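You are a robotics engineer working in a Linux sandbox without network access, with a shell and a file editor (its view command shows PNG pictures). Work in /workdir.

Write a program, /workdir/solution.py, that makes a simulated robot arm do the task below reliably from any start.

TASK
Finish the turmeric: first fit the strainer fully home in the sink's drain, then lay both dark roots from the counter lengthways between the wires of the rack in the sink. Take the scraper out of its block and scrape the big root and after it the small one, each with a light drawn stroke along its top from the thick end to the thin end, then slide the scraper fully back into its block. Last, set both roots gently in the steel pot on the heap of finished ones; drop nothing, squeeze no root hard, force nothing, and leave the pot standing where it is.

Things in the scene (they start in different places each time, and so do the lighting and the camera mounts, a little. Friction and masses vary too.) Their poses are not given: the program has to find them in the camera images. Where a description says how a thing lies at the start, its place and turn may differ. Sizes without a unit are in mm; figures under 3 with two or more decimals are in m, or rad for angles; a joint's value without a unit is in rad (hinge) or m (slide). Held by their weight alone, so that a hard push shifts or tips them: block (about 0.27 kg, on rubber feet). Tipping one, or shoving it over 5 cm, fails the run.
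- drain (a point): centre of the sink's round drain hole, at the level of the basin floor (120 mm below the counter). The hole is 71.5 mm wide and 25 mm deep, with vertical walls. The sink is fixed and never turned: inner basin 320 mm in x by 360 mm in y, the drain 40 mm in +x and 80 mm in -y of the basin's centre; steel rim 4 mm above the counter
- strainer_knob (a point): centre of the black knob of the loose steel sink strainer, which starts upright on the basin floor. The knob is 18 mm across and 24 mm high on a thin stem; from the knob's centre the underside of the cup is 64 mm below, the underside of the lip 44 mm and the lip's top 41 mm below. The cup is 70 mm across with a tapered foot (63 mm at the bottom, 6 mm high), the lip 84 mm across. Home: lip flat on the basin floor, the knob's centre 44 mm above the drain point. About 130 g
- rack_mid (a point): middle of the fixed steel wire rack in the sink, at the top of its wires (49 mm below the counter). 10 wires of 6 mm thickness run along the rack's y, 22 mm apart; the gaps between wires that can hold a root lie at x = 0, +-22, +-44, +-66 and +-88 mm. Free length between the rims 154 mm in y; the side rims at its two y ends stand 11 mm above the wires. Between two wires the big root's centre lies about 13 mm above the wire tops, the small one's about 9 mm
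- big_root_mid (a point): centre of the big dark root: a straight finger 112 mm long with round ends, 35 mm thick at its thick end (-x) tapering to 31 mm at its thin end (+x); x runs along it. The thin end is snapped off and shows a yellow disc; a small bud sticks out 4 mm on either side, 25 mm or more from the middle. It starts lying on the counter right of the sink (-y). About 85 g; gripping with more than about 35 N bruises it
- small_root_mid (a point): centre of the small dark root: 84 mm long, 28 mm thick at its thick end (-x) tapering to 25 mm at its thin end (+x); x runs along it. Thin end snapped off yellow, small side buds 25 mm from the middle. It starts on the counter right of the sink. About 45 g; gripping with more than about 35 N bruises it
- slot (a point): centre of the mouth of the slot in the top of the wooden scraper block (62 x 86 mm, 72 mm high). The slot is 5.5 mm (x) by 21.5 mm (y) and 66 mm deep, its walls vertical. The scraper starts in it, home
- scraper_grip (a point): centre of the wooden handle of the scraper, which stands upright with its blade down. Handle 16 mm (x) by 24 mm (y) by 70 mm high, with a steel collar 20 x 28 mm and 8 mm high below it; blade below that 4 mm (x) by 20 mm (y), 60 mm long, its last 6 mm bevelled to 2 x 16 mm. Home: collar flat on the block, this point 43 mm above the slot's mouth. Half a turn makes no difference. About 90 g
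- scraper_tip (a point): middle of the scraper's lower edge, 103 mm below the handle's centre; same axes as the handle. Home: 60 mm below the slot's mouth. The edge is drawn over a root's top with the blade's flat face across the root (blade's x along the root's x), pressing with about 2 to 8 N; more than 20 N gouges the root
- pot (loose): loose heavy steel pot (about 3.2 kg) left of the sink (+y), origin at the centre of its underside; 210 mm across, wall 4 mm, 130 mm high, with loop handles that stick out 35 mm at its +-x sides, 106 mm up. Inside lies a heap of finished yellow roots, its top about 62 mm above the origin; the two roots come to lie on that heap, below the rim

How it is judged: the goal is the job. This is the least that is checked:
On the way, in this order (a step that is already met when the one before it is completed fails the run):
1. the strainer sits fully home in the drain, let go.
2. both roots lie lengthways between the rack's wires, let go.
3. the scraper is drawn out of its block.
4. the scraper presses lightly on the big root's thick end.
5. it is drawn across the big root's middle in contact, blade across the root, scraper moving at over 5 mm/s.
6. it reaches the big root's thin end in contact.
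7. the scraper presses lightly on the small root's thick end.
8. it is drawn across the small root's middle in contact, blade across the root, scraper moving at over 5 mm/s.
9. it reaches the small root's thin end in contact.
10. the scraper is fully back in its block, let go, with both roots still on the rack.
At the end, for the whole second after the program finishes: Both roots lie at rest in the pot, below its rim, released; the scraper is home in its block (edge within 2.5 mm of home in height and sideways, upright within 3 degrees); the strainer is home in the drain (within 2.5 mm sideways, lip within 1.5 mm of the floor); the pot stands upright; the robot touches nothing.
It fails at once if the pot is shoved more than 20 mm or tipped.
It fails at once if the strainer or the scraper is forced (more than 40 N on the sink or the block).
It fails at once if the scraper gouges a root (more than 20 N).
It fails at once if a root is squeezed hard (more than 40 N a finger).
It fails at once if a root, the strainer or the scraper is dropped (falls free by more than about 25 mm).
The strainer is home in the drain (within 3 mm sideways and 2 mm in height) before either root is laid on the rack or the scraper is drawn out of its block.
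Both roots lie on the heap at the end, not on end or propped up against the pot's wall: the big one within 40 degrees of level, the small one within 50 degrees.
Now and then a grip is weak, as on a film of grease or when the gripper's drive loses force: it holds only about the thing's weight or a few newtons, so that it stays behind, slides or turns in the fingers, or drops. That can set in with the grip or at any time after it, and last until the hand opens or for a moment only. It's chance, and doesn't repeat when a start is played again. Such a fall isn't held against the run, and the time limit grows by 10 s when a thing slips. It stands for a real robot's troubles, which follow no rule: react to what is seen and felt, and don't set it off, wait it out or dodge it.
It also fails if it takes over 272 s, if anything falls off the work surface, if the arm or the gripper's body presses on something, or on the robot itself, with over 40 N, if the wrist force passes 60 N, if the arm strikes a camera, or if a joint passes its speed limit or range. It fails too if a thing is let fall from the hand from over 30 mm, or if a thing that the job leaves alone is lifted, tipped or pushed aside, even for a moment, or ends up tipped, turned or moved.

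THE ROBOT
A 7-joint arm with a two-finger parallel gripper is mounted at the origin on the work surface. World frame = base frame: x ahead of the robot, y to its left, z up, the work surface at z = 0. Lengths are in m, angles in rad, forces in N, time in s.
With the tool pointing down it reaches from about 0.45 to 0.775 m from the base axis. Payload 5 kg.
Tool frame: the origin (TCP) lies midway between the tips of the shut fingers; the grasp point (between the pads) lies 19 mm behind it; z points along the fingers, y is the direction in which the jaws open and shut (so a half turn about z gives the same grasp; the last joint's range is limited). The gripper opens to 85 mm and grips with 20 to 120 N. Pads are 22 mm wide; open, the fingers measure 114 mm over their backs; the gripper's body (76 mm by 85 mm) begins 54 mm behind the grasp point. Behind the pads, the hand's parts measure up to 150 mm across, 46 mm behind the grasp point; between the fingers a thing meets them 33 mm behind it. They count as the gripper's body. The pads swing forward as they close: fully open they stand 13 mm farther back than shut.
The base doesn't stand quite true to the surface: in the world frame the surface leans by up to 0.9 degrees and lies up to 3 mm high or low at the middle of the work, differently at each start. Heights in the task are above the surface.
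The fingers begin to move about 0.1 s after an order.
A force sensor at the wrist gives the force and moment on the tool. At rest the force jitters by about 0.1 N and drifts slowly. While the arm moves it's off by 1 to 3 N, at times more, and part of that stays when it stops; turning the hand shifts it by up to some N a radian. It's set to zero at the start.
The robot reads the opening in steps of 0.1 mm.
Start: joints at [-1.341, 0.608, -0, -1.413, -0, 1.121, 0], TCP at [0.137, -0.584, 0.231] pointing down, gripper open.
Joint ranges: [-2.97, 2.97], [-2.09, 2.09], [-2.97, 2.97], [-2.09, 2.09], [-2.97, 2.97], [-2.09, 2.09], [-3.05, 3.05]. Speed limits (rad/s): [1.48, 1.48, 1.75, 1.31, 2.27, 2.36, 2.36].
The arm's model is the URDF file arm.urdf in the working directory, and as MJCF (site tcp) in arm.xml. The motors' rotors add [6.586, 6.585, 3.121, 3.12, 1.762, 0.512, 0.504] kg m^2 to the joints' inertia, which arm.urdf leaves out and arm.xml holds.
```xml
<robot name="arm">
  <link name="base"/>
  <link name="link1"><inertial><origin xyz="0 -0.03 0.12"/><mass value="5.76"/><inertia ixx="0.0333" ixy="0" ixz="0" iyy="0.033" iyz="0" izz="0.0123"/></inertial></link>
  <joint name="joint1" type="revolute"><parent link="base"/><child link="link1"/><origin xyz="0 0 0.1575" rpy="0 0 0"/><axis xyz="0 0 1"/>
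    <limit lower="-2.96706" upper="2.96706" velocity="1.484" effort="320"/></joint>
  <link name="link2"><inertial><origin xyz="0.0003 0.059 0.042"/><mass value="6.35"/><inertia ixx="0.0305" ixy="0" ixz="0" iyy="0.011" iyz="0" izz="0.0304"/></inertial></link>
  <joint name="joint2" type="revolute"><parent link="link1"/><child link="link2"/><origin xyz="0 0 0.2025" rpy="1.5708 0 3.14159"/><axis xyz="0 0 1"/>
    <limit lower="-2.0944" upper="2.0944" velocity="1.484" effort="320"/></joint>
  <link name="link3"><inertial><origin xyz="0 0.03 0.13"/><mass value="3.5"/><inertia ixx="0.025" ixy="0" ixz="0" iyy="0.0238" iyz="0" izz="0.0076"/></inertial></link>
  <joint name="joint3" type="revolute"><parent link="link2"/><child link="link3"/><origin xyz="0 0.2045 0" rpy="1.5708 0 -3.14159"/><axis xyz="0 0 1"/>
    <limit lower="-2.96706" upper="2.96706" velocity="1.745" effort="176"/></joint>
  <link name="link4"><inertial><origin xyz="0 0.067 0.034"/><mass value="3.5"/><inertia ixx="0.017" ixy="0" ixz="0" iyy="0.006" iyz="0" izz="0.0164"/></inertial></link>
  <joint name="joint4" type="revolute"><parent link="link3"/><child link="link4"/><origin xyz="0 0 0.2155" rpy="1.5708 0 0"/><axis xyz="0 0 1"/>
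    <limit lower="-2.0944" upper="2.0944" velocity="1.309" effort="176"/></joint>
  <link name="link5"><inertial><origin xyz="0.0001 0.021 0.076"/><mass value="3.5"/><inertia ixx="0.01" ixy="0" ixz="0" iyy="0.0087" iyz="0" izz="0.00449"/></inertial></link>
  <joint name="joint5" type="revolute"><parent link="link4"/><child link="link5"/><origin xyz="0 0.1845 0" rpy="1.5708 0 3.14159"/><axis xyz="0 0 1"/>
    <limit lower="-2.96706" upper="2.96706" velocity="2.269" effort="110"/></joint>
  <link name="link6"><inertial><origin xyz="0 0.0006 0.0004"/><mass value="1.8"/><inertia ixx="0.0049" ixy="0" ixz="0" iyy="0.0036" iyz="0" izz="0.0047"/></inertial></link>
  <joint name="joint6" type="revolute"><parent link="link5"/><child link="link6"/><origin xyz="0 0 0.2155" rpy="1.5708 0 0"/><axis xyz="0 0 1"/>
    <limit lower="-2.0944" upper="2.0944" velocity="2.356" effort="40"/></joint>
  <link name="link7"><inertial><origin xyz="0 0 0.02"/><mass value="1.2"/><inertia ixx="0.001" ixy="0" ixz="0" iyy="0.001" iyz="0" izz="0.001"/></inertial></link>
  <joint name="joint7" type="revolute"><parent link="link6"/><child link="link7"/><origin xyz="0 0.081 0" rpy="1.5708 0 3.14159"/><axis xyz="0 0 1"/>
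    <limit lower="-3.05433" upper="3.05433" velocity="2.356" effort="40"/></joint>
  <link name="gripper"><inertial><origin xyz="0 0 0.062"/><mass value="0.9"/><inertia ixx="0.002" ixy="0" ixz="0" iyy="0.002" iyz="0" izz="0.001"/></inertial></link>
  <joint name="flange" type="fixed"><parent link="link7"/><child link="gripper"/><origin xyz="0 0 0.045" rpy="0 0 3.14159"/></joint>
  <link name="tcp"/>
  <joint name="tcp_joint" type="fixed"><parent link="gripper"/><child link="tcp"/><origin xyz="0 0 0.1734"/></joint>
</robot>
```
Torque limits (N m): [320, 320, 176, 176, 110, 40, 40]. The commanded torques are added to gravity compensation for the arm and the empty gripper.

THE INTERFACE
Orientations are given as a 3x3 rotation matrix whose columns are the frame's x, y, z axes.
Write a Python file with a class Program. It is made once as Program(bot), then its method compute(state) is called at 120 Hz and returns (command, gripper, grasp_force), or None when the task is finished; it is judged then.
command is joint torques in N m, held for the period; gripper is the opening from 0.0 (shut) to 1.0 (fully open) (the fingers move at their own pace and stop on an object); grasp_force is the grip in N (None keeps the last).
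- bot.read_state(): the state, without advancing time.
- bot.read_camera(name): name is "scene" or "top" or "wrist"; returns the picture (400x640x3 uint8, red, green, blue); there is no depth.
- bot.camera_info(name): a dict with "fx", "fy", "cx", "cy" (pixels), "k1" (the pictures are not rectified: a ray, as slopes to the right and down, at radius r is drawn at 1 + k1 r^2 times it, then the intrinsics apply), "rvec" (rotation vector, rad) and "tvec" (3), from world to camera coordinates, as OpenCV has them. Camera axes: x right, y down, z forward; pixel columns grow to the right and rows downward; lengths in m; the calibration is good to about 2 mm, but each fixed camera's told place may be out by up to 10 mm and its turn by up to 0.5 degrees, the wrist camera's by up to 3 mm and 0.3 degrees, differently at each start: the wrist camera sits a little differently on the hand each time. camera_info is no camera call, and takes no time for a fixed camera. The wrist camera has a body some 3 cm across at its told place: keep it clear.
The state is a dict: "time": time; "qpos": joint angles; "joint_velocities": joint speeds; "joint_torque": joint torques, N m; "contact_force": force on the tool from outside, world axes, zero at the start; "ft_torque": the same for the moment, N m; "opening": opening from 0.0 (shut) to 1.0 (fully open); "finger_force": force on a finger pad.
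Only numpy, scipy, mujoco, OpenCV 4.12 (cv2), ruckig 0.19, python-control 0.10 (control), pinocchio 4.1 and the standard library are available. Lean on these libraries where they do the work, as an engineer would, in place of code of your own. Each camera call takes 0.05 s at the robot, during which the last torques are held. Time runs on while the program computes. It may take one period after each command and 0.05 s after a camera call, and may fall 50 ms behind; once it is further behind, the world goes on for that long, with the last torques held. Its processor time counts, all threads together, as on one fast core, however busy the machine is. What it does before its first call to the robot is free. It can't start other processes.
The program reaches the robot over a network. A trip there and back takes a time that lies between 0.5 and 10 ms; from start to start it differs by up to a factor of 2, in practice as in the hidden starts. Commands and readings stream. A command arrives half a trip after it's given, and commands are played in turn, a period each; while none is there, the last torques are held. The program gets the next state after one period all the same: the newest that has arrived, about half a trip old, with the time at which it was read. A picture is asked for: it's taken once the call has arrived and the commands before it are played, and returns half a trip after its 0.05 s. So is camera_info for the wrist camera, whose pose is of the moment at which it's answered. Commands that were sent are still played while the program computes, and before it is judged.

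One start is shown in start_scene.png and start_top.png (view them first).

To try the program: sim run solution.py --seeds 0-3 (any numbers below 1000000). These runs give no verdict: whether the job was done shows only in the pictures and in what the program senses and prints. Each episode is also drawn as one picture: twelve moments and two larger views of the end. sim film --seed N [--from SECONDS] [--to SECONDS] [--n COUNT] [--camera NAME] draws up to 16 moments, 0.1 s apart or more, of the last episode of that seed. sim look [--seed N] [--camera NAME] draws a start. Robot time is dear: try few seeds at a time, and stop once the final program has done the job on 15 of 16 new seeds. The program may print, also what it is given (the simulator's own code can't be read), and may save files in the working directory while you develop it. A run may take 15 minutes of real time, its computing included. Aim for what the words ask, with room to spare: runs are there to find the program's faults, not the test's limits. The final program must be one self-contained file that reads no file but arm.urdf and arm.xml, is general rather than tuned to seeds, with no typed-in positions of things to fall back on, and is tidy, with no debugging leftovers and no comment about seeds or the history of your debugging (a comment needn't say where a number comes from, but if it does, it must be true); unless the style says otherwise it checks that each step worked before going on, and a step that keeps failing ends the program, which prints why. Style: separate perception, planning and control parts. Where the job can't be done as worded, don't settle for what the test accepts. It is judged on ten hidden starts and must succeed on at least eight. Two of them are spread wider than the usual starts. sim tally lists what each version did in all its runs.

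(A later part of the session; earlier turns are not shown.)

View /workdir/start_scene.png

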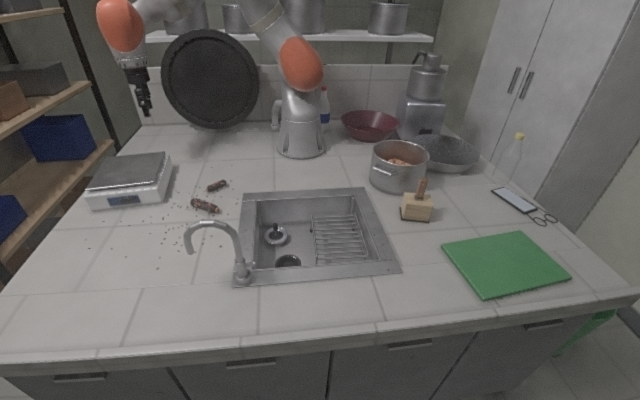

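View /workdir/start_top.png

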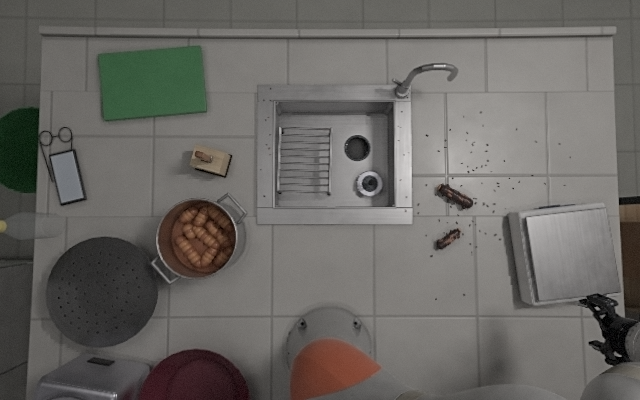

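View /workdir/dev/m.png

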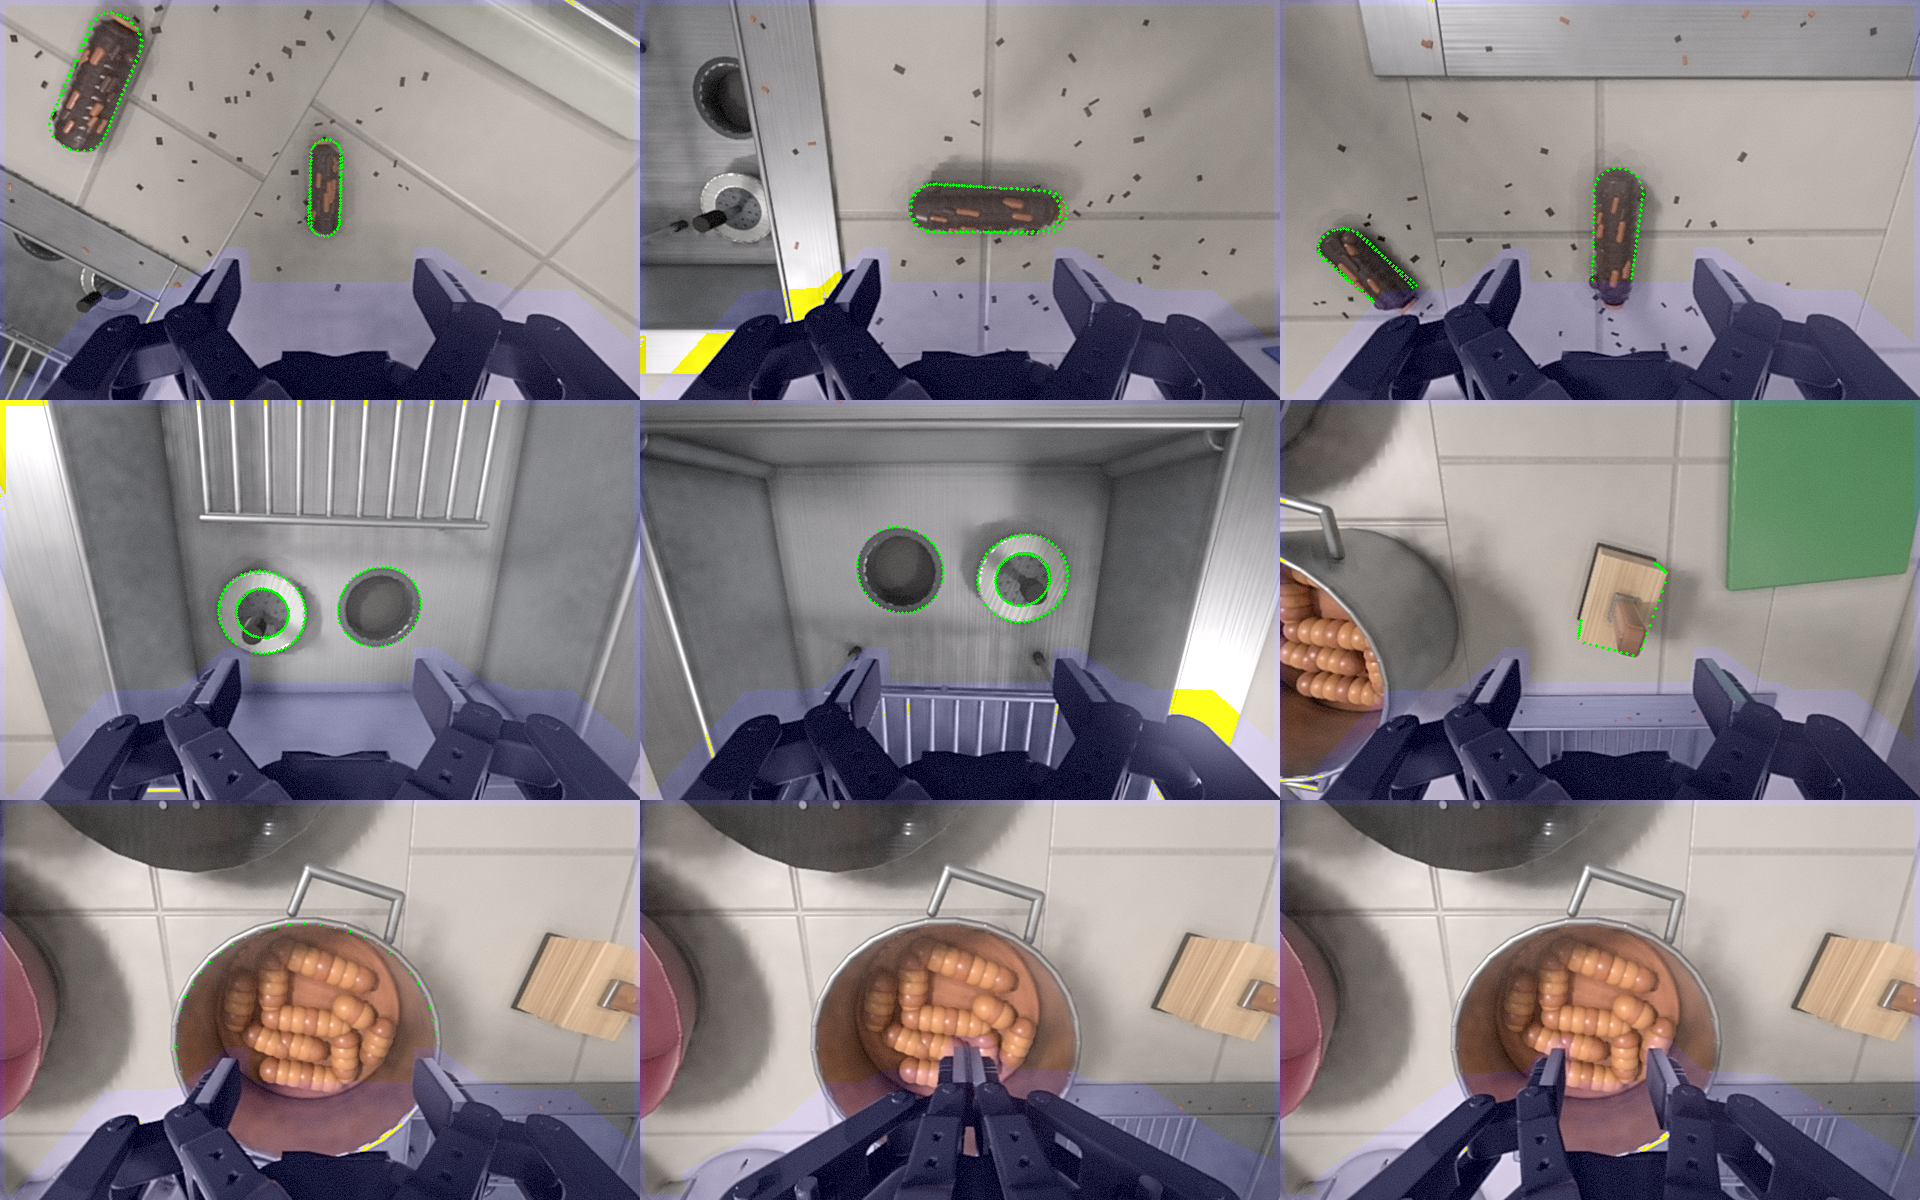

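```bash
cd /workdir; sed -n '1,/^dr=spot/p' dev/t1.py > dev/t2.py; cat >> dev/t2.py <<'E'
views=[V[i] for i in (6,8,9,10,11,12,7)]
names='dx dy dz sx sy sz lx ly mx my rx ry rz Rf Rs zs f cx cy k1 Rl'.split()
base=np.array([.01]*6+[.01]*2+[.003]*2+[.005]*3+[.002,.002,.003]+[1e-9]*4+[.001])
g=np.r_[.6132,-.0904,-.125,.4924,-.0866,-.1,np.zeros(7),.045,.025,0,0,0,0,0,.042]
L0=dict(V[6].lens)
def model(x):
    lean=turn([x[6],x[7],0]);f=Pose(mount.p+(x[8],x[9],0),turn(x[10:13])@mount.R);o=[]
    for v in views:
        v.lens=dict(fx=L0['fx']*(1+x[16]),fy=L0['fy']*(1+x[16]),cx=L0['cx']+x[17],cy=L0['cy']+x[18],k1=L0['k1']+x[19])
        c=v.tool@f
        o+=[circle_outline(v,'dark',Pose(x[:3],lean),x[13],c),circle_outline(v,'bright',Pose(x[3:6],lean),x[20],c),circle_outline(v,'dark',Pose(x[3:6]+x[15]*UP,lean),x[14],c)]
    return o
for ex in ([1e-9]*4,[.01,3,3,1e-9],[.01,3,3,.02]):
    s=base.copy();s[16:20]=ex
    x,q=fit_outlines(model,g,s,(4,3,2,2,2));print({n:round(float(a),4) for n,a in zip(names,x)})
for v in views:v.lens=L0
for v in views[:4]:
    o=[]
    for k,p,r in (('dark',x[:3],x[13]),('bright',x[3:6],.042),('dark',x[3:6],x[14])):
        y,q=_f(lambda y:[circle_outline(v,k,Pose(np.r_[y[:2],p[2]],np.eye(3)),y[2])],np.r_[p[:2],r],[.01]*3,(4,2,2));o+=list(y*1e3)
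    print(np.round(o,1))
E
OPENBLAS_NUM_THREADS=1 python3 dev/t2.py
```

```text
[ 0.605 -0.074 -0.12 ]
  fit q 0.96 t 0.308
    [[-0.08, 0.17, -0.23, 0.01, 0.12, -0.06, 0.01, 0.09, 0.08, 0.02, -0.34, 0.21, 0.01, -0.03, 0.07, -0.03, 0.09, -0.15, 0.0, 0.0, 0.0], [0.17, 0.33, 0.35, 0.16, 0.31, 0.54, 0.16, 0.32, 0.4, 0.2, 0.33, 0.4, 0.2, 0.32, 0.18, 0.18, 0.34, 0.25, 0.0, 0.0, 0.0]]
{'dx': 0.6114, 'dy': -0.0898, 'dz': -0.1198, 'sx': 0.4928, 'sy': -0.0866, 'sz': -0.0956, 'lx': -0.0032, 'ly': 0.017, 'mx': 0.0007, 'my': 0.0021, 'rx': -0.0003, 'ry': 0.0015, 'rz': 0.0021, 'Rf': 0.0433, 'Rs': 0.0254, 'zs': 0.0002, 'f': 0.0, 'cx': 0.0, 'cy': -0.0, 'k1': 0.0, 'Rl': 0.0419}
  fit q 0.96 t 0.276
    [[-0.07, 0.15, -0.22, 0.03, 0.11, -0.08, 0.03, 0.05, 0.1, 0.03, -0.25, 0.21, 0.02, 0.01, 0.04, -0.05, 0.07, -0.15, 0.0, 0.0, 0.0], [0.17, 0.33, 0.35, 0.17, 0.33, 0.45, 0.15, 0.31, 0.41, 0.21, 0.34, 0.41, 0.2, 0.33, 0.19, 0.16, 0.35, 0.25, 0.0, 0.0, 0.0]]
{'dx': 0.6114, 'dy': -0.0898, 'dz': -0.1205, 'sx': 0.4929, 'sy': -0.0866, 'sz': -0.0963, 'lx': -0.0027, 'ly': 0.0181, 'mx': 0.0009, 'my': 0.002, 'rx': -0.0016, 'ry': 0.0008, 'rz': 0.0017, 'Rf': 0.0433, 'Rs': 0.0254, 'zs': 0.0003, 'f': 0.0022, 'cx': 0.3556, 'cy': 0.248, 'k1': -0.0, 'Rl': 0.0419}
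  fit q 0.96 t 0.276
    [[-0.07, 0.14, -0.23, 0.01, 0.06, -0.06, 0.0, 0.07, 0.1, 0.01, -0.34, 0.18, 0.09, -0.01, 0.06, -0.03, 0.12, -0.11, 0.0, 0.0, 0.0], [0.17, 0.33, 0.34, 0.16, 0.31, 0.48, 0.15, 0.31, 0.42, 0.19, 0.45, 0.39, 0.19, 0.32, 0.19, 0.17, 0.36, 0.25, 0.0, 0.0, 0.0]]
{'dx': 0.6114, 'dy': -0.0898, 'dz': -0.1205, 'sx': 0.4929, 'sy': -0.0866, 'sz': -0.0963, 'lx': -0.0031, 'ly': 0.0177, 'mx': 0.0009, 'my': 0.002, 'rx': -0.0012, 'ry': -0.0006, 'rz': 0.0018, 'Rf': 0.0433, 'Rs': 0.0254, 'zs': 0.0002, 'f': 0.003, 'cx': 0.1925, 'cy': 0.6364, 'k1': -0.004, 'Rl': 0.0419}
[609.6 -91.3  43.3 490.7 -88.5  42.3 490.9 -88.4  25.2]
[609.4 -91.   43.4 490.6 -88.3  42.2 490.7 -88.2  25.5]
[610.2 -87.7  43.5 491.4 -84.8  42.2 491.3 -84.7  25.6]
[613.5 -88.3  43.4 494.6 -85.6  41.7 494.4 -85.4  25.8]
```

```bash
cd /workdir; python3 - <<'E'
import re
def sub(f,a,b):
    s=open(f).read();assert a in s,a;open(f,'w').write(s.replace(a,b))
sub('src/0_head.py','0.045        #','0.0433       #');sub('src/0_head.py','0.025         #','0.0254        #')
sub('src/1_perc.py','section(0.030, -0.043, 0.043, -0.073), section(0.038, -0.043, 0.043, -0.125)','section(0.008, -0.043, 0.043, -0.073), section(0.038, -0.043, 0.043, -0.105)')
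sub('src/1_perc.py','''        x, quality = fit_outlines(
            lambda x: [root_outline(view, posed(x)) for view in views],
            np.r_[start.centre, heading(start.axis), np.arcsin(start.axis[2])],
            [0.02, 0.02, 0.02, 0.3, 0.3], reaches, tolerance=2.5)''','''        x, quality = fit_outlines(
            lambda x: [root_outline(view, posed(x), x[5]) for view in views],
            np.r_[start.centre, heading(start.axis), np.arcsin(start.axis[2]), 0],
            [0.02, 0.02, 0.02, 0.3, 0.3, 0.0003], reaches, tolerance=2.5)''')
sub('src/1_perc.py','def root_outline(view, root):','def root_outline(view, root, swell=0.0):')
sub('src/1_perc.py','root.thick_radius, -1),','root.thick_radius + swell, -1),');sub('src/1_perc.py','root.thin_radius, 1))','root.thin_radius + swell, 1))')
E
cat > src/2_ctrl.py <<'E'
# ======================================================================================
# Control
# ======================================================================================

JOINT_SPEED = 0.7 * np.array([1.48, 1.48, 1.75, 1.31, 2.27, 2.36, 2.36])
JOINT_ACCELERATION = np.array([3.0, 3.0, 3.0, 3.0, 5.0, 5.0, 7.0])
JOINT_MARGIN = 0.05
DRIVEN = [0, 1, 3, 4, 5, 6]   # joint 3 stays at zero, which keeps the elbow up
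BANDWIDTH = 20.0              # rad/s
YIELDING = 1 / 600            # m/s of setpoint motion per N of force error


class GripLost(StepFailed):
    """The thing has left the fingers."""


def path_between(start, end):
    """Pose as a function of 0..1: straight if short, else an arc round the base.

    The hand's turn is counted from the arm's own heading, so the last joint stays in range.
    """
    def coordinates(pose):
        axis = np.cross(-UP, pose.R[:, 2])
        lean = unit(axis) * np.arctan2(np.linalg.norm(axis), -pose.R[2, 2])
        yaw = wrap(heading(turn(-lean) @ pose.R[:, 0]) - heading(pose.p))
        return np.r_[pose.p, np.hypot(*pose.p[:2]), heading(pose.p), yaw, lean]

    a, b = coordinates(start), coordinates(end)

    def pose_at(s):
        c = a + s * (b - a)
        p = c[:3] if abs(b[4] - a[4]) < 0.3 else c[3] * direction(c[4]) + c[2] * UP
        return Pose(p, turn(c[6:]) @ pointing_down(c[4] + c[5]))

    return pose_at


class Model:
    """Kinematics and dynamics of the arm."""

    def __init__(self):
        self.model = mujoco.MjModel.from_xml_path("arm.xml")
        self.model.opt.gravity[:] = 0   # the robot compensates gravity itself
        self.data = mujoco.MjData(self.model)
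        self.limits = self.model.jnt_range[:, 1] - JOINT_MARGIN

    def forward(self, q):
        self.data.qpos[:] = q
        mujoco.mj_kinematics(self.model, self.data)
        site = self.data.site("tcp")
        return Pose(site.xpos.copy(), site.xmat.reshape(3, 3).copy())

    def inverse(self, pose, q, iterations):
        q, jacobian = q.copy(), np.zeros((6, 7))
        for _ in range(iterations):
            now = self.forward(q)
            mujoco.mj_comPos(self.model, self.data)
            mujoco.mj_jacSite(self.model, self.data, jacobian[:3], jacobian[3:], 0)
            error = np.r_[pose.p - now.p, Rotation.from_matrix(pose.R @ now.R.T).as_rotvec()]
            step = np.linalg.lstsq(jacobian[:, DRIVEN], error, rcond=1e-3)[0]
            q[DRIVEN] += step / max(1.0, np.abs(step).max() / 0.4)
        return q

    def solve(self, pose):
        """Joints for a pose, or None if it is out of reach or near a singularity."""
        bearing = heading(pose.p)
        guess = np.array([bearing, 0.7, 0, -1.5, 0, 0.94, wrap(bearing - heading(pose.R[:, 0]))])
        q = self.inverse(pose, guess, 7)
        reached = np.linalg.norm(self.forward(q).p - pose.p) < 1e-4
        usable = np.all(np.abs(q) < self.limits) and q[3] < -0.35 and q[5] > 0.25
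        return q if reached and usable else None

    def torque(self, q, velocity, acceleration):
        self.data.qpos[:], self.data.qvel[:], self.data.qacc[:] = q, velocity, acceleration
        mujoco.mj_inverse(self.model, self.data)
        return self.data.qfrc_inverse.copy()


class Arm:
    """Tracks a tool setpoint by computed torque and offers motions that move the setpoint."""

    def __init__(self, state):
        self.model = Model()
        self.state = state
        self.q = np.array(state["qpos"])
        self.q_speed = np.zeros(7)
        self.integral = np.zeros(7)
        self.target = self.model.forward(self.q)
        self.velocity = np.zeros(3)
        self.raw_force = np.zeros(3)
        self.force_zero = np.zeros(3)
        self.finger_order = FULL_OPENING
        self.grip_force = 20.0
        self.held_width = None
        self.coasting = False

    @property
    def pose(self):
        return self.model.forward(self.state["qpos"])

    @property
    def opening(self):
        return np.clip(self.state["opening"], 0, 1) * FULL_OPENING

    @property
    def force(self):
        return self.raw_force - self.force_zero

    @property
    def grip_lost(self):
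        return self.held_width is not None and self.opening < self.held_width - 0.007

    def sense(self, state):
        self.state = state
        self.raw_force += 0.35 * (state["contact_force"] - self.raw_force)

    def command(self):
        error = self.q - 0.5 * DT * self.q_speed - self.state["qpos"]
        speed_error = self.q_speed - self.state["joint_velocities"]
        q = self.model.inverse(self.target, self.q, 2)
        speed = (q - self.q) / DT
        acceleration = (speed - self.q_speed) / DT + self.integral
        self.q, self.q_speed = q, speed
        if not self.coasting:
            acceleration += BANDWIDTH ** 2 * error + 1.6 * BANDWIDTH * speed_error
            self.integral += 4 * DT * BANDWIDTH ** 2 * np.clip(error, -0.002, 0.002)
        torque = self.model.torque(q, speed, acceleration)
        return torque, self.finger_order / FULL_OPENING, self.grip_force

    # ---- Standing still ----

    def wait(self, seconds):
        for _ in range(round(seconds / DT)):
            yield

    def steady(self):
        """Come to rest and end on a torque free of feedback noise, which is safe to hold."""
        yield from self.wait(0.3)
        self.coasting = True
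        yield
        self.coasting = False

    def tare(self):
        yield from self.wait(0.1)
        readings = []
        for _ in self.wait(0.15):
            readings.append(self.state["contact_force"])
            yield
        self.force_zero = np.mean(readings, axis=0)

    def check_grip(self):
        if self.grip_lost:
            self.held_width = None
            raise GripLost("it slipped out of the fingers")

    # ---- Free motion ----

    def move(self, goal, speed=0.4, acceleration=1.2):
        """Go to a pose; stops early if the hand meets something or loses its load."""
        path = path_between(self.target, goal)
        count = 6
        poses = [path(s) for s in np.linspace(0, 1, count + 1)]
        joints = [self.q]
        for pose in poses[1:]:
            joints.append(self.model.inverse(pose, joints[-1], 4))
        if (np.any(np.abs(joints) > self.model.limits + 0.6 * JOINT_MARGIN)
                or np.linalg.norm(self.model.forward(joints[-1]).p - goal.p) > 1e-3):
            raise StepFailed("a place is out of the arm's reach")
        joint_rate = count * np.abs(np.diff(joints, axis=0)).max(axis=0) + 1e-3
        length = np.linalg.norm(np.diff([p.p for p in poses], axis=0), axis=1).sum() + 1e-3
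        timing, now = ruckig.Ruckig(1, DT), ruckig.InputParameter(1)
        ahead = ruckig.OutputParameter(1)
        now.current_position, now.target_position = [0.0], [1.0]
        now.max_velocity = [min(speed / length, *(JOINT_SPEED / joint_rate))]
        now.max_acceleration = [min(acceleration / length, *(JOINT_ACCELERATION / joint_rate))]
        now.max_jerk = [now.max_acceleration[0] / 0.1]
        start_force, bumped = self.raw_force.copy(), False
        allowed_force = 12 + 4 * min(joint_rate[6] + joint_rate[0], 3)
        result = ruckig.Result.Working
        while result == ruckig.Result.Working:
            bumped |= np.linalg.norm(self.raw_force - start_force) > allowed_force
            if bumped or self.grip_lost:
                now.control_interface = ruckig.ControlInterface.Velocity
            result = timing.update(now, ahead)
            ahead.pass_to_input(now)
            self.target = path(ahead.new_position[0])
            yield
        self.check_grip()
        if bumped:
            raise StepFailed("the hand met something on its way")

    # ---- Motion by feel; the force must have been tared ----

    def glide(self, velocity):
        """One period of setpoint motion that eases toward a velocity."""
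        change = velocity - self.velocity
        self.velocity = self.velocity + unit(change) * min(np.linalg.norm(change), 0.5 * DT)
        self.target = self.target.shifted(self.velocity * DT)
        yield

    def halt(self):
        while np.linalg.norm(self.velocity) > 1e-6:
            yield from self.glide(np.zeros(3))

    def sideways_give(self):
        """Level velocity that relieves a sideways force."""
        force = self.force * (1, 1, 0)
        return unit(force) * np.clip(np.linalg.norm(force) - 0.7, 0, 6) * YIELDING

    def touch(self, distance, speed, threshold=2.0, way=-UP):
        """Advance until something pushes back; returns whether it did."""
        start, felt = self.target.p, 0
        while felt < 2 and (left := distance - (self.target.p - start) @ way) > 1e-4:
            felt = felt + 1 if -self.force @ way > threshold else 0
            yield from self.glide(way * min(speed, np.sqrt(0.6 * left)))
        yield from self.halt()
        return felt >= 2

    def slide_down(self, lowest, force, speed):
        """Sink, giving way sideways, until the force holds the tool up or it is at lowest."""
        stalled = 0.0
        for _ in self.wait(3 + 3 * (self.target.p[2] - lowest) / speed):
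            if stalled > 0.25 or self.target.p[2] <= lowest:
                break
            push = self.force[2]
            rate = (force - push) * YIELDING + speed * np.clip(1.5 - push, 0, 1)
            stalled = stalled + DT if push > 0.75 * force else 0.0
            yield from self.glide(self.sideways_give() - np.clip(rate, -speed, speed) * UP)
        yield from self.halt()

    def slide_up(self, distance, speed):
        """Rise, giving way sideways."""
        top = self.target.p[2] + distance
        while self.target.p[2] < top and self.force[2] > -10:
            yield from self.glide(self.sideways_give() + speed * UP)
        yield from self.halt()
        self.check_grip()
        if self.target.p[2] < top:
            raise StepFailed("it is stuck")

    def draw(self, way, distance, force, speed):
        """Press down with a steady force and draw along; returns the share drawn in contact."""
        start, contact = self.target.p, []
        for _ in self.wait(0.4):
            yield from self.glide((self.force[2] - force) * YIELDING * UP)
        for _ in self.wait(3 * distance / speed):
            gone = self.target.p - start
            if gone @ way > distance or gone[2] < -0.010 or np.linalg.norm(self.force) > 14:
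                break
            excess = self.force[2] - force
            contact.append(self.force[2] > 1.5)
            pace = speed * np.clip(1.5 - abs(excess) / 2, 0.4, 1)
            yield from self.glide(pace * way + excess * YIELDING * UP)
        yield from self.halt()
        return np.mean(contact) if (self.target.p - start) @ way > distance else 0.0

    # ---- Gripper ----

    def _fingers_stop(self):
        yield from self.wait(0.15)
        for _ in range(20):
            before = self.opening
            yield from self.wait(0.08)
            if abs(self.opening - before) < 0.00015:
                break

    def spread(self, opening):
        self.held_width, self.finger_order = None, opening
        yield from self._fingers_stop()

    def grip(self, width, force):
        """Close gently on something of about this width."""
        self.grip_force = force
        while self.finger_order > width - 0.005:
            self.finger_order -= 0.05 * DT
            yield
        yield from self.spread(0.0)
        if abs(self.opening - width) > 0.006:
            found = self.opening
            yield from self.spread(max(width, found) + 0.015)
            raise StepFailed(f"the fingers closed to {found * 1e3:.0f} mm, not {width * 1e3:.0f}")
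        self.held_width = self.opening

    def release(self, gap):
        """Open slowly, so that the thing settles between the pads."""
        self.held_width, self.finger_order = None, self.opening
        goal = self.opening + gap
        while self.finger_order < goal:
            self.finger_order += 0.025 * DT
            yield
        yield from self.spread(goal)


class Cameras:
    """Takes pictures with the arm at rest and keeps the wrist camera's mount."""

    def __init__(self, bot, arm):
        self.bot, self.arm = bot, arm
        self.wrist_lens = bot.camera_info("wrist")
        self.mount = arm.pose.inverse() @ self._pose(self.wrist_lens)

    @staticmethod
    def _pose(info):
        return Pose(np.array(info["tvec"]), turn(info["rvec"])).inverse()

    def fixed(self, name):
        yield from self.arm.steady()
        info = self.bot.camera_info(name)
        return View(self.bot.read_camera(name), info, self._pose(info))

    def wrist(self):
        yield from self.arm.steady()
        tool = self.arm.pose
        return View(self.bot.read_camera("wrist"), self.wrist_lens, tool @ self.mount,
                    tool, self.arm.opening)


E
cat > src/3_plan.py <<'E'
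class Job:
    def __init__(s,bot,arm):
        s.arm=arm;s.cameras=Cameras(bot,arm)
    def go(s,pose,z):
        a=s.arm
        if a.target.p[2]<z-.002:yield from a.move(a.target.at_height(z))
        yield from a.move(pose.at_height(max(z,pose.p[2])))
        if pose.p[2]<z:yield from a.move(pose)
    def look(s,p,yaw,h,side,z):
        q=p-.045*direction(yaw)+side*direction(yaw+np.pi/2)+h*UP
        r=np.hypot(*q[:2]);q[:2]*=np.clip(r,.44,.74)/r
        yield from s.go(Pose(q,pointing_down(yaw)),z)
        return (yield from s.cameras.wrist())
    def pair(s,p,yaw,h,z):
        return [(yield from s.look(p,yaw,h,-.05,z)),(yield from s.look(p,yaw,h,.05,z))]
    def run(s):
        a,c=s.arm,s.cameras;H=np.pi/2
        top=yield from c.fixed('top');d=spot_drain(top);t=d-.05*EX
        V=[(yield from s.look(t,-H,.24,0,.1)),(yield from s.look(t,-H,.15,0.0,.03)),(yield from s.look(t,0,.15,0.02,.03)),(yield from s.look(t,H,.15,0,.03))]
        fl,lip,c.mount=calibrate_on_sink(V,c.mount,d);print(fl.p,lip.p,c.mount.p)
        a.finger_order=0
        knob=lip.p+KNOB_OVER_LIP*UP
        yield from s.go(Pose(knob+.02*UP,pointing_down(H)),.03);yield from a.tare()
        print((yield from a.touch(.02,.008)));dz=a.pose.p[2]-knob[2]-.012;print('dz',dz)
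        c.mount=c.mount.shifted(-dz*UP);knob=knob+dz*UP;d=fl.p+dz*UP;basin=d-DRAIN_IN_BASIN
        yield from a.move(a.target.shifted(.005*UP));yield from a.spread(.04)
        yield from a.move(Pose(knob-.016*UP,pointing_down(H)));yield from a.grip(.018,40);print(a.opening)
        yield from c.wrist()
        yield from a.move(a.target.shifted(.008*UP));yield from c.wrist()
        yield from a.move(Pose(d+(.064-.016+.006)*UP,pointing_down(H)));yield from c.wrist();yield from a.tare()
        yield from a.slide_down(d[2]+.044-.016-.003,6,.015);print('seat',a.pose.p-d-.028*UP)
        yield from a.release(.02)
        V=yield from s.pair(d,H,.15,.03);print('home',fit_strainer(V,d+.003*UP).p-d)
        V=yield from s.pair(basin+(0,.07,-.049),H,.11,.03);rack=locate_rack(V,basin);print(rack)
        roots=list(spot_roots(top,basin));ry=heading(rack.R[:,1])
        for i,r in enumerate(roots):
            yaw=min((heading(r.axis),heading(-r.axis)),key=lambda y:abs(wrap(y-heading(r.centre)-1)))
            a.finger_order=.06
            V=yield from s.pair(r.centre,yaw,.06,.06);r=fit_root(V,spot_root(V[0],r,.1));print(r)
            yaw=min((heading(r.axis),heading(-r.axis)),key=lambda y:abs(wrap(y-yaw)))
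            dep=r.radius-.005
            yield from a.move(Pose(r.centre+.025*UP,pointing_down(yaw)));yield from a.tare()
            print((yield from a.touch(.025+dep,.05,4)));yield from a.grip(2*r.radius,22);print(a.opening);yield from c.wrist()
            yield from a.move(a.target.shifted(.04*UP));yield from c.wrist()
            yield from s.go(Pose(rack.apply([(.044,-.044)[i],0,(.013,.009)[i]-dep+.01]),pointing_down(ry)),.055);yield from c.wrist();yield from a.tare()
            yield from a.slide_down(a.target.p[2]-.015,2.5,.015);print('rack',rack.local(a.pose.p)+dep*UP)
            yield from a.release(.012)
            V=yield from s.pair(a.pose.p+dep*UP,H,.07,.03);r=r.at(rack.apply([(.044,-.044)[i],0,.011]),EY);roots[i]=r=fit_root(V,spot_root(V[0],r,.07));print(rack.local(r.centre),r.axis)
        pot=spot_pot(top,basin);b=spot_block(top,basin,pot)
        V=yield from s.pair(b,H,.11,.18);slot=fit_block(V,b);print(slot)
        yaw=min((heading(slot.R[:,1]),heading(-slot.R[:,1])),key=lambda y:abs(wrap(y-H)))
        a.finger_order=.045
        g=Pose(slot.p+(.043+.007-.019)*UP,pointing_down(yaw))
        yield from s.go(g.shifted(.07*UP),.18);yield from c.wrist();yield from a.move(g,.1);yield from a.tare();yield from a.grip(.016,60);print(a.opening,a.force);yield from c.wrist()
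        yield from a.slide_up(.07,.04);out=a.target;print(out.p-g.p);yield from c.wrist()
        yield from a.move(out.shifted(-.03*out.R[:,0]));yield from c.wrist();yield from c.fixed('scene')
        for r in roots:
            yield from s.go(Pose(r.thick_end+(r.thick_radius+.091+.008)*UP,pointing_down(ry)),.2 if r is roots[0] else .1);yield from c.wrist();yield from a.tare()
            z=a.target.p[2];print((yield from a.touch(.016,.008,1.5)),z-a.pose.p[2])
            print((yield from a.draw(unit(r.axis*(1,1,0)),np.linalg.norm(r.thin_end-r.thick_end)+.001,4,.022)))
            yield from a.move(a.target.shifted(.02*UP));yield from c.wrist()
        yield from s.go(out,.2);yield from c.wrist();yield from a.tare()
        yield from a.slide_down(g.p[2]-.003,4,.02);print('in',a.pose.p-g.p);yield from a.release(.025)
        a.finger_order=.06
        pot=fit_pot((yield from s.look(pot,heading(pot),.08,0,.19)),pot);print(pot)
        for i,r in enumerate(roots):
            a.finger_order=2*r.radius+.018
            yield from s.go(Pose(r.centre+.2*UP,pointing_down(H)),.19)
            V=yield from s.pair(r.centre,H,.07,.03);r=fit_root(V,spot_root(V[0],r,.07));print(rack.local(r.centre),r.axis)
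            dep=r.radius-.005
            yield from a.move(Pose(r.centre+.025*UP,pointing_down(ry)));yield from a.tare()
            print((yield from a.touch(.025+dep,.05,4)));yield from a.grip(2*r.radius,22);print(a.opening)
            yield from s.go(Pose(pot+(.026,-.028)[i]*direction(heading(pot)+H)-.05*UP,pointing_down(heading(pot))),.19);yield from c.wrist();yield from a.tare()
            print((yield from a.touch(.05,.015,1.5)),a.pose.p[2]-pot[2]+.13);yield from a.release(.01)
            yield from s.pair(pot,heading(pot),.04,.16)
E
cat > src/4_prog.py <<'E'
class Program:
    def __init__(self, bot):
        self.arm = Arm(bot.read_state())
        self.steps = Job(bot, self.arm).run()

    def compute(self, state):
        self.arm.sense(state)
        try:
            next(self.steps)
        except StopIteration:
            return None
        except StepFailed as failure:
            print(f"Stopped: {failure}")
            return None
        return self.arm.command()
E
cat > dev/harness.py <<'E'


import pickle as _pk, traceback as _tb, builtins as _b
np.set_printoptions(precision=4,suppress=True,linewidth=200)
_LOG,_VIEWS,_T=[],[],[0]
def print(*a): _b.print('[%.1f v%d]'%(_T[0],len(_VIEWS)-1),*a)
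_vi=View.__init__
def _init(s,image,lens,camera,tool=None,opening=None):
    _vi(s,image,lens,camera,tool,opening);_VIEWS.append((_T[0],image,lens,(camera.p,camera.R),tool and (tool.p,tool.R),opening))
View.__init__=_init
_P=Program
class Program(_P):
    def __init__(s,bot):
        super().__init__(bot);s.id='%d'%(bot.camera_info('top')['fx']*1e4%1e5);print('id',s.id);s.n=0
    def save(s):_pk.dump((_LOG,_VIEWS),open('dev/data/%s.pkl'%s.id,'wb'))
    def compute(s,st):
        _T[0]=st['time']
        try:r=super().compute(st)
        except Exception:print(_tb.format_exc());r=None
        a=s.arm;_LOG.append(np.r_[st['time'],a.target.p,a.pose.p,a.force,a.opening,st['finger_force'],st['ft_torque'],a.held_width or 0])
        if r is None or st['time']>270 and not s.n:s.n=1;s.save()
        return r
E
cat > dev/go.sh <<'E'
cd /workdir; cat src/[0-4]*.py > solution.py; cat solution.py dev/harness.py $2 > dev/run.py; sim run dev/run.py --seeds $1 | tee -a dev/runs.log
E
cat > dev/lib.py <<'E'
import pickle,time,sys,glob,os
exec(''.join(open(f).read() for f in sorted(glob.glob('src/[0-4]*.py'))))
from plot import plot
np.set_printoptions(precision=4,suppress=True,linewidth=200)
def load(i):
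    L,V=pickle.load(open('dev/data/%s.pkl'%i,'rb'));o=[]
    for t,im,l,c,T,op in V:
        v=View(im,l,Pose(*c),T and Pose(*T),op);v.t=t;v.draw=np.ascontiguousarray(im[...,::-1]);cv2.putText(v.draw,'%d t%.1f'%(len(o),t),(220,20),0,.6,(0,255,255),2);o.append(v)
    return np.array(L),o
def sheet(vs,cols=3,out='dev/m.png',crop=None,z=1):
    ims=[v.draw if crop is None else v.draw[crop[0]:crop[1],crop[2]:crop[3]] for v in vs]
    while len(ims)%cols:ims.append(ims[0]*0)
    cv2.imwrite(out,cv2.resize(np.vstack([np.hstack(ims[i:i+cols]) for i in range(0,len(ims),cols)]),None,fx=z,fy=z,interpolation=cv2.INTER_AREA if z<1 else cv2.INTER_CUBIC))
def trace(L,a=0,b=999,out='dev/p.png'):
    L=L[(L[:,0]>a)&(L[:,0]<b)];plot(L[:,0],[('z',L[:,6]*1e3),('err',(L[:,1:4]-L[:,4:7])*1e3),('Fxy',L[:,7:9]),('Fz',L[:,9]),('open',L[:,10]*1e3),('ff',L[:,11])],out)
def mark(lines,col=(0,255,0)):
    for l in lines:
        e,f,iv=find_edge(l,2)
        for p in l.uv[iv]:cv2.circle(l.view.draw,tuple(np.int32(p+.5)),0,col,-1)
E
sed -i 's/^class Program:/\n\nclass Program:/' src/4_prog.py; time bash dev/go.sh 1
```

```text
seed 1: ran (11.96 s, 0.08 s of it while the program computed)
  peaks (forces smoothed over 0.04 s; joint_speed as a share of its limit): {'wrist_N': 9.7, 'joint_speed': 0.7}
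  printed:
    [0.0 v-1] id 25065
    [7.5 v4] [ 0.6113 -0.0898 -0.1195] [ 0.4927 -0.0866 -0.096 ] [ 0.0763 -0.006  -0.1442]
    [10.4 v4] True
    [10.4 v4] dz -0.0015990412989853563
    [10.7 v4] Stopped: the hand met something on its way
seed 1 drawn, picture: /workdir/pics/film_3_1.png
1 run

real	0m17.452s
user	0m0.030s
sys	0m0.019s
```

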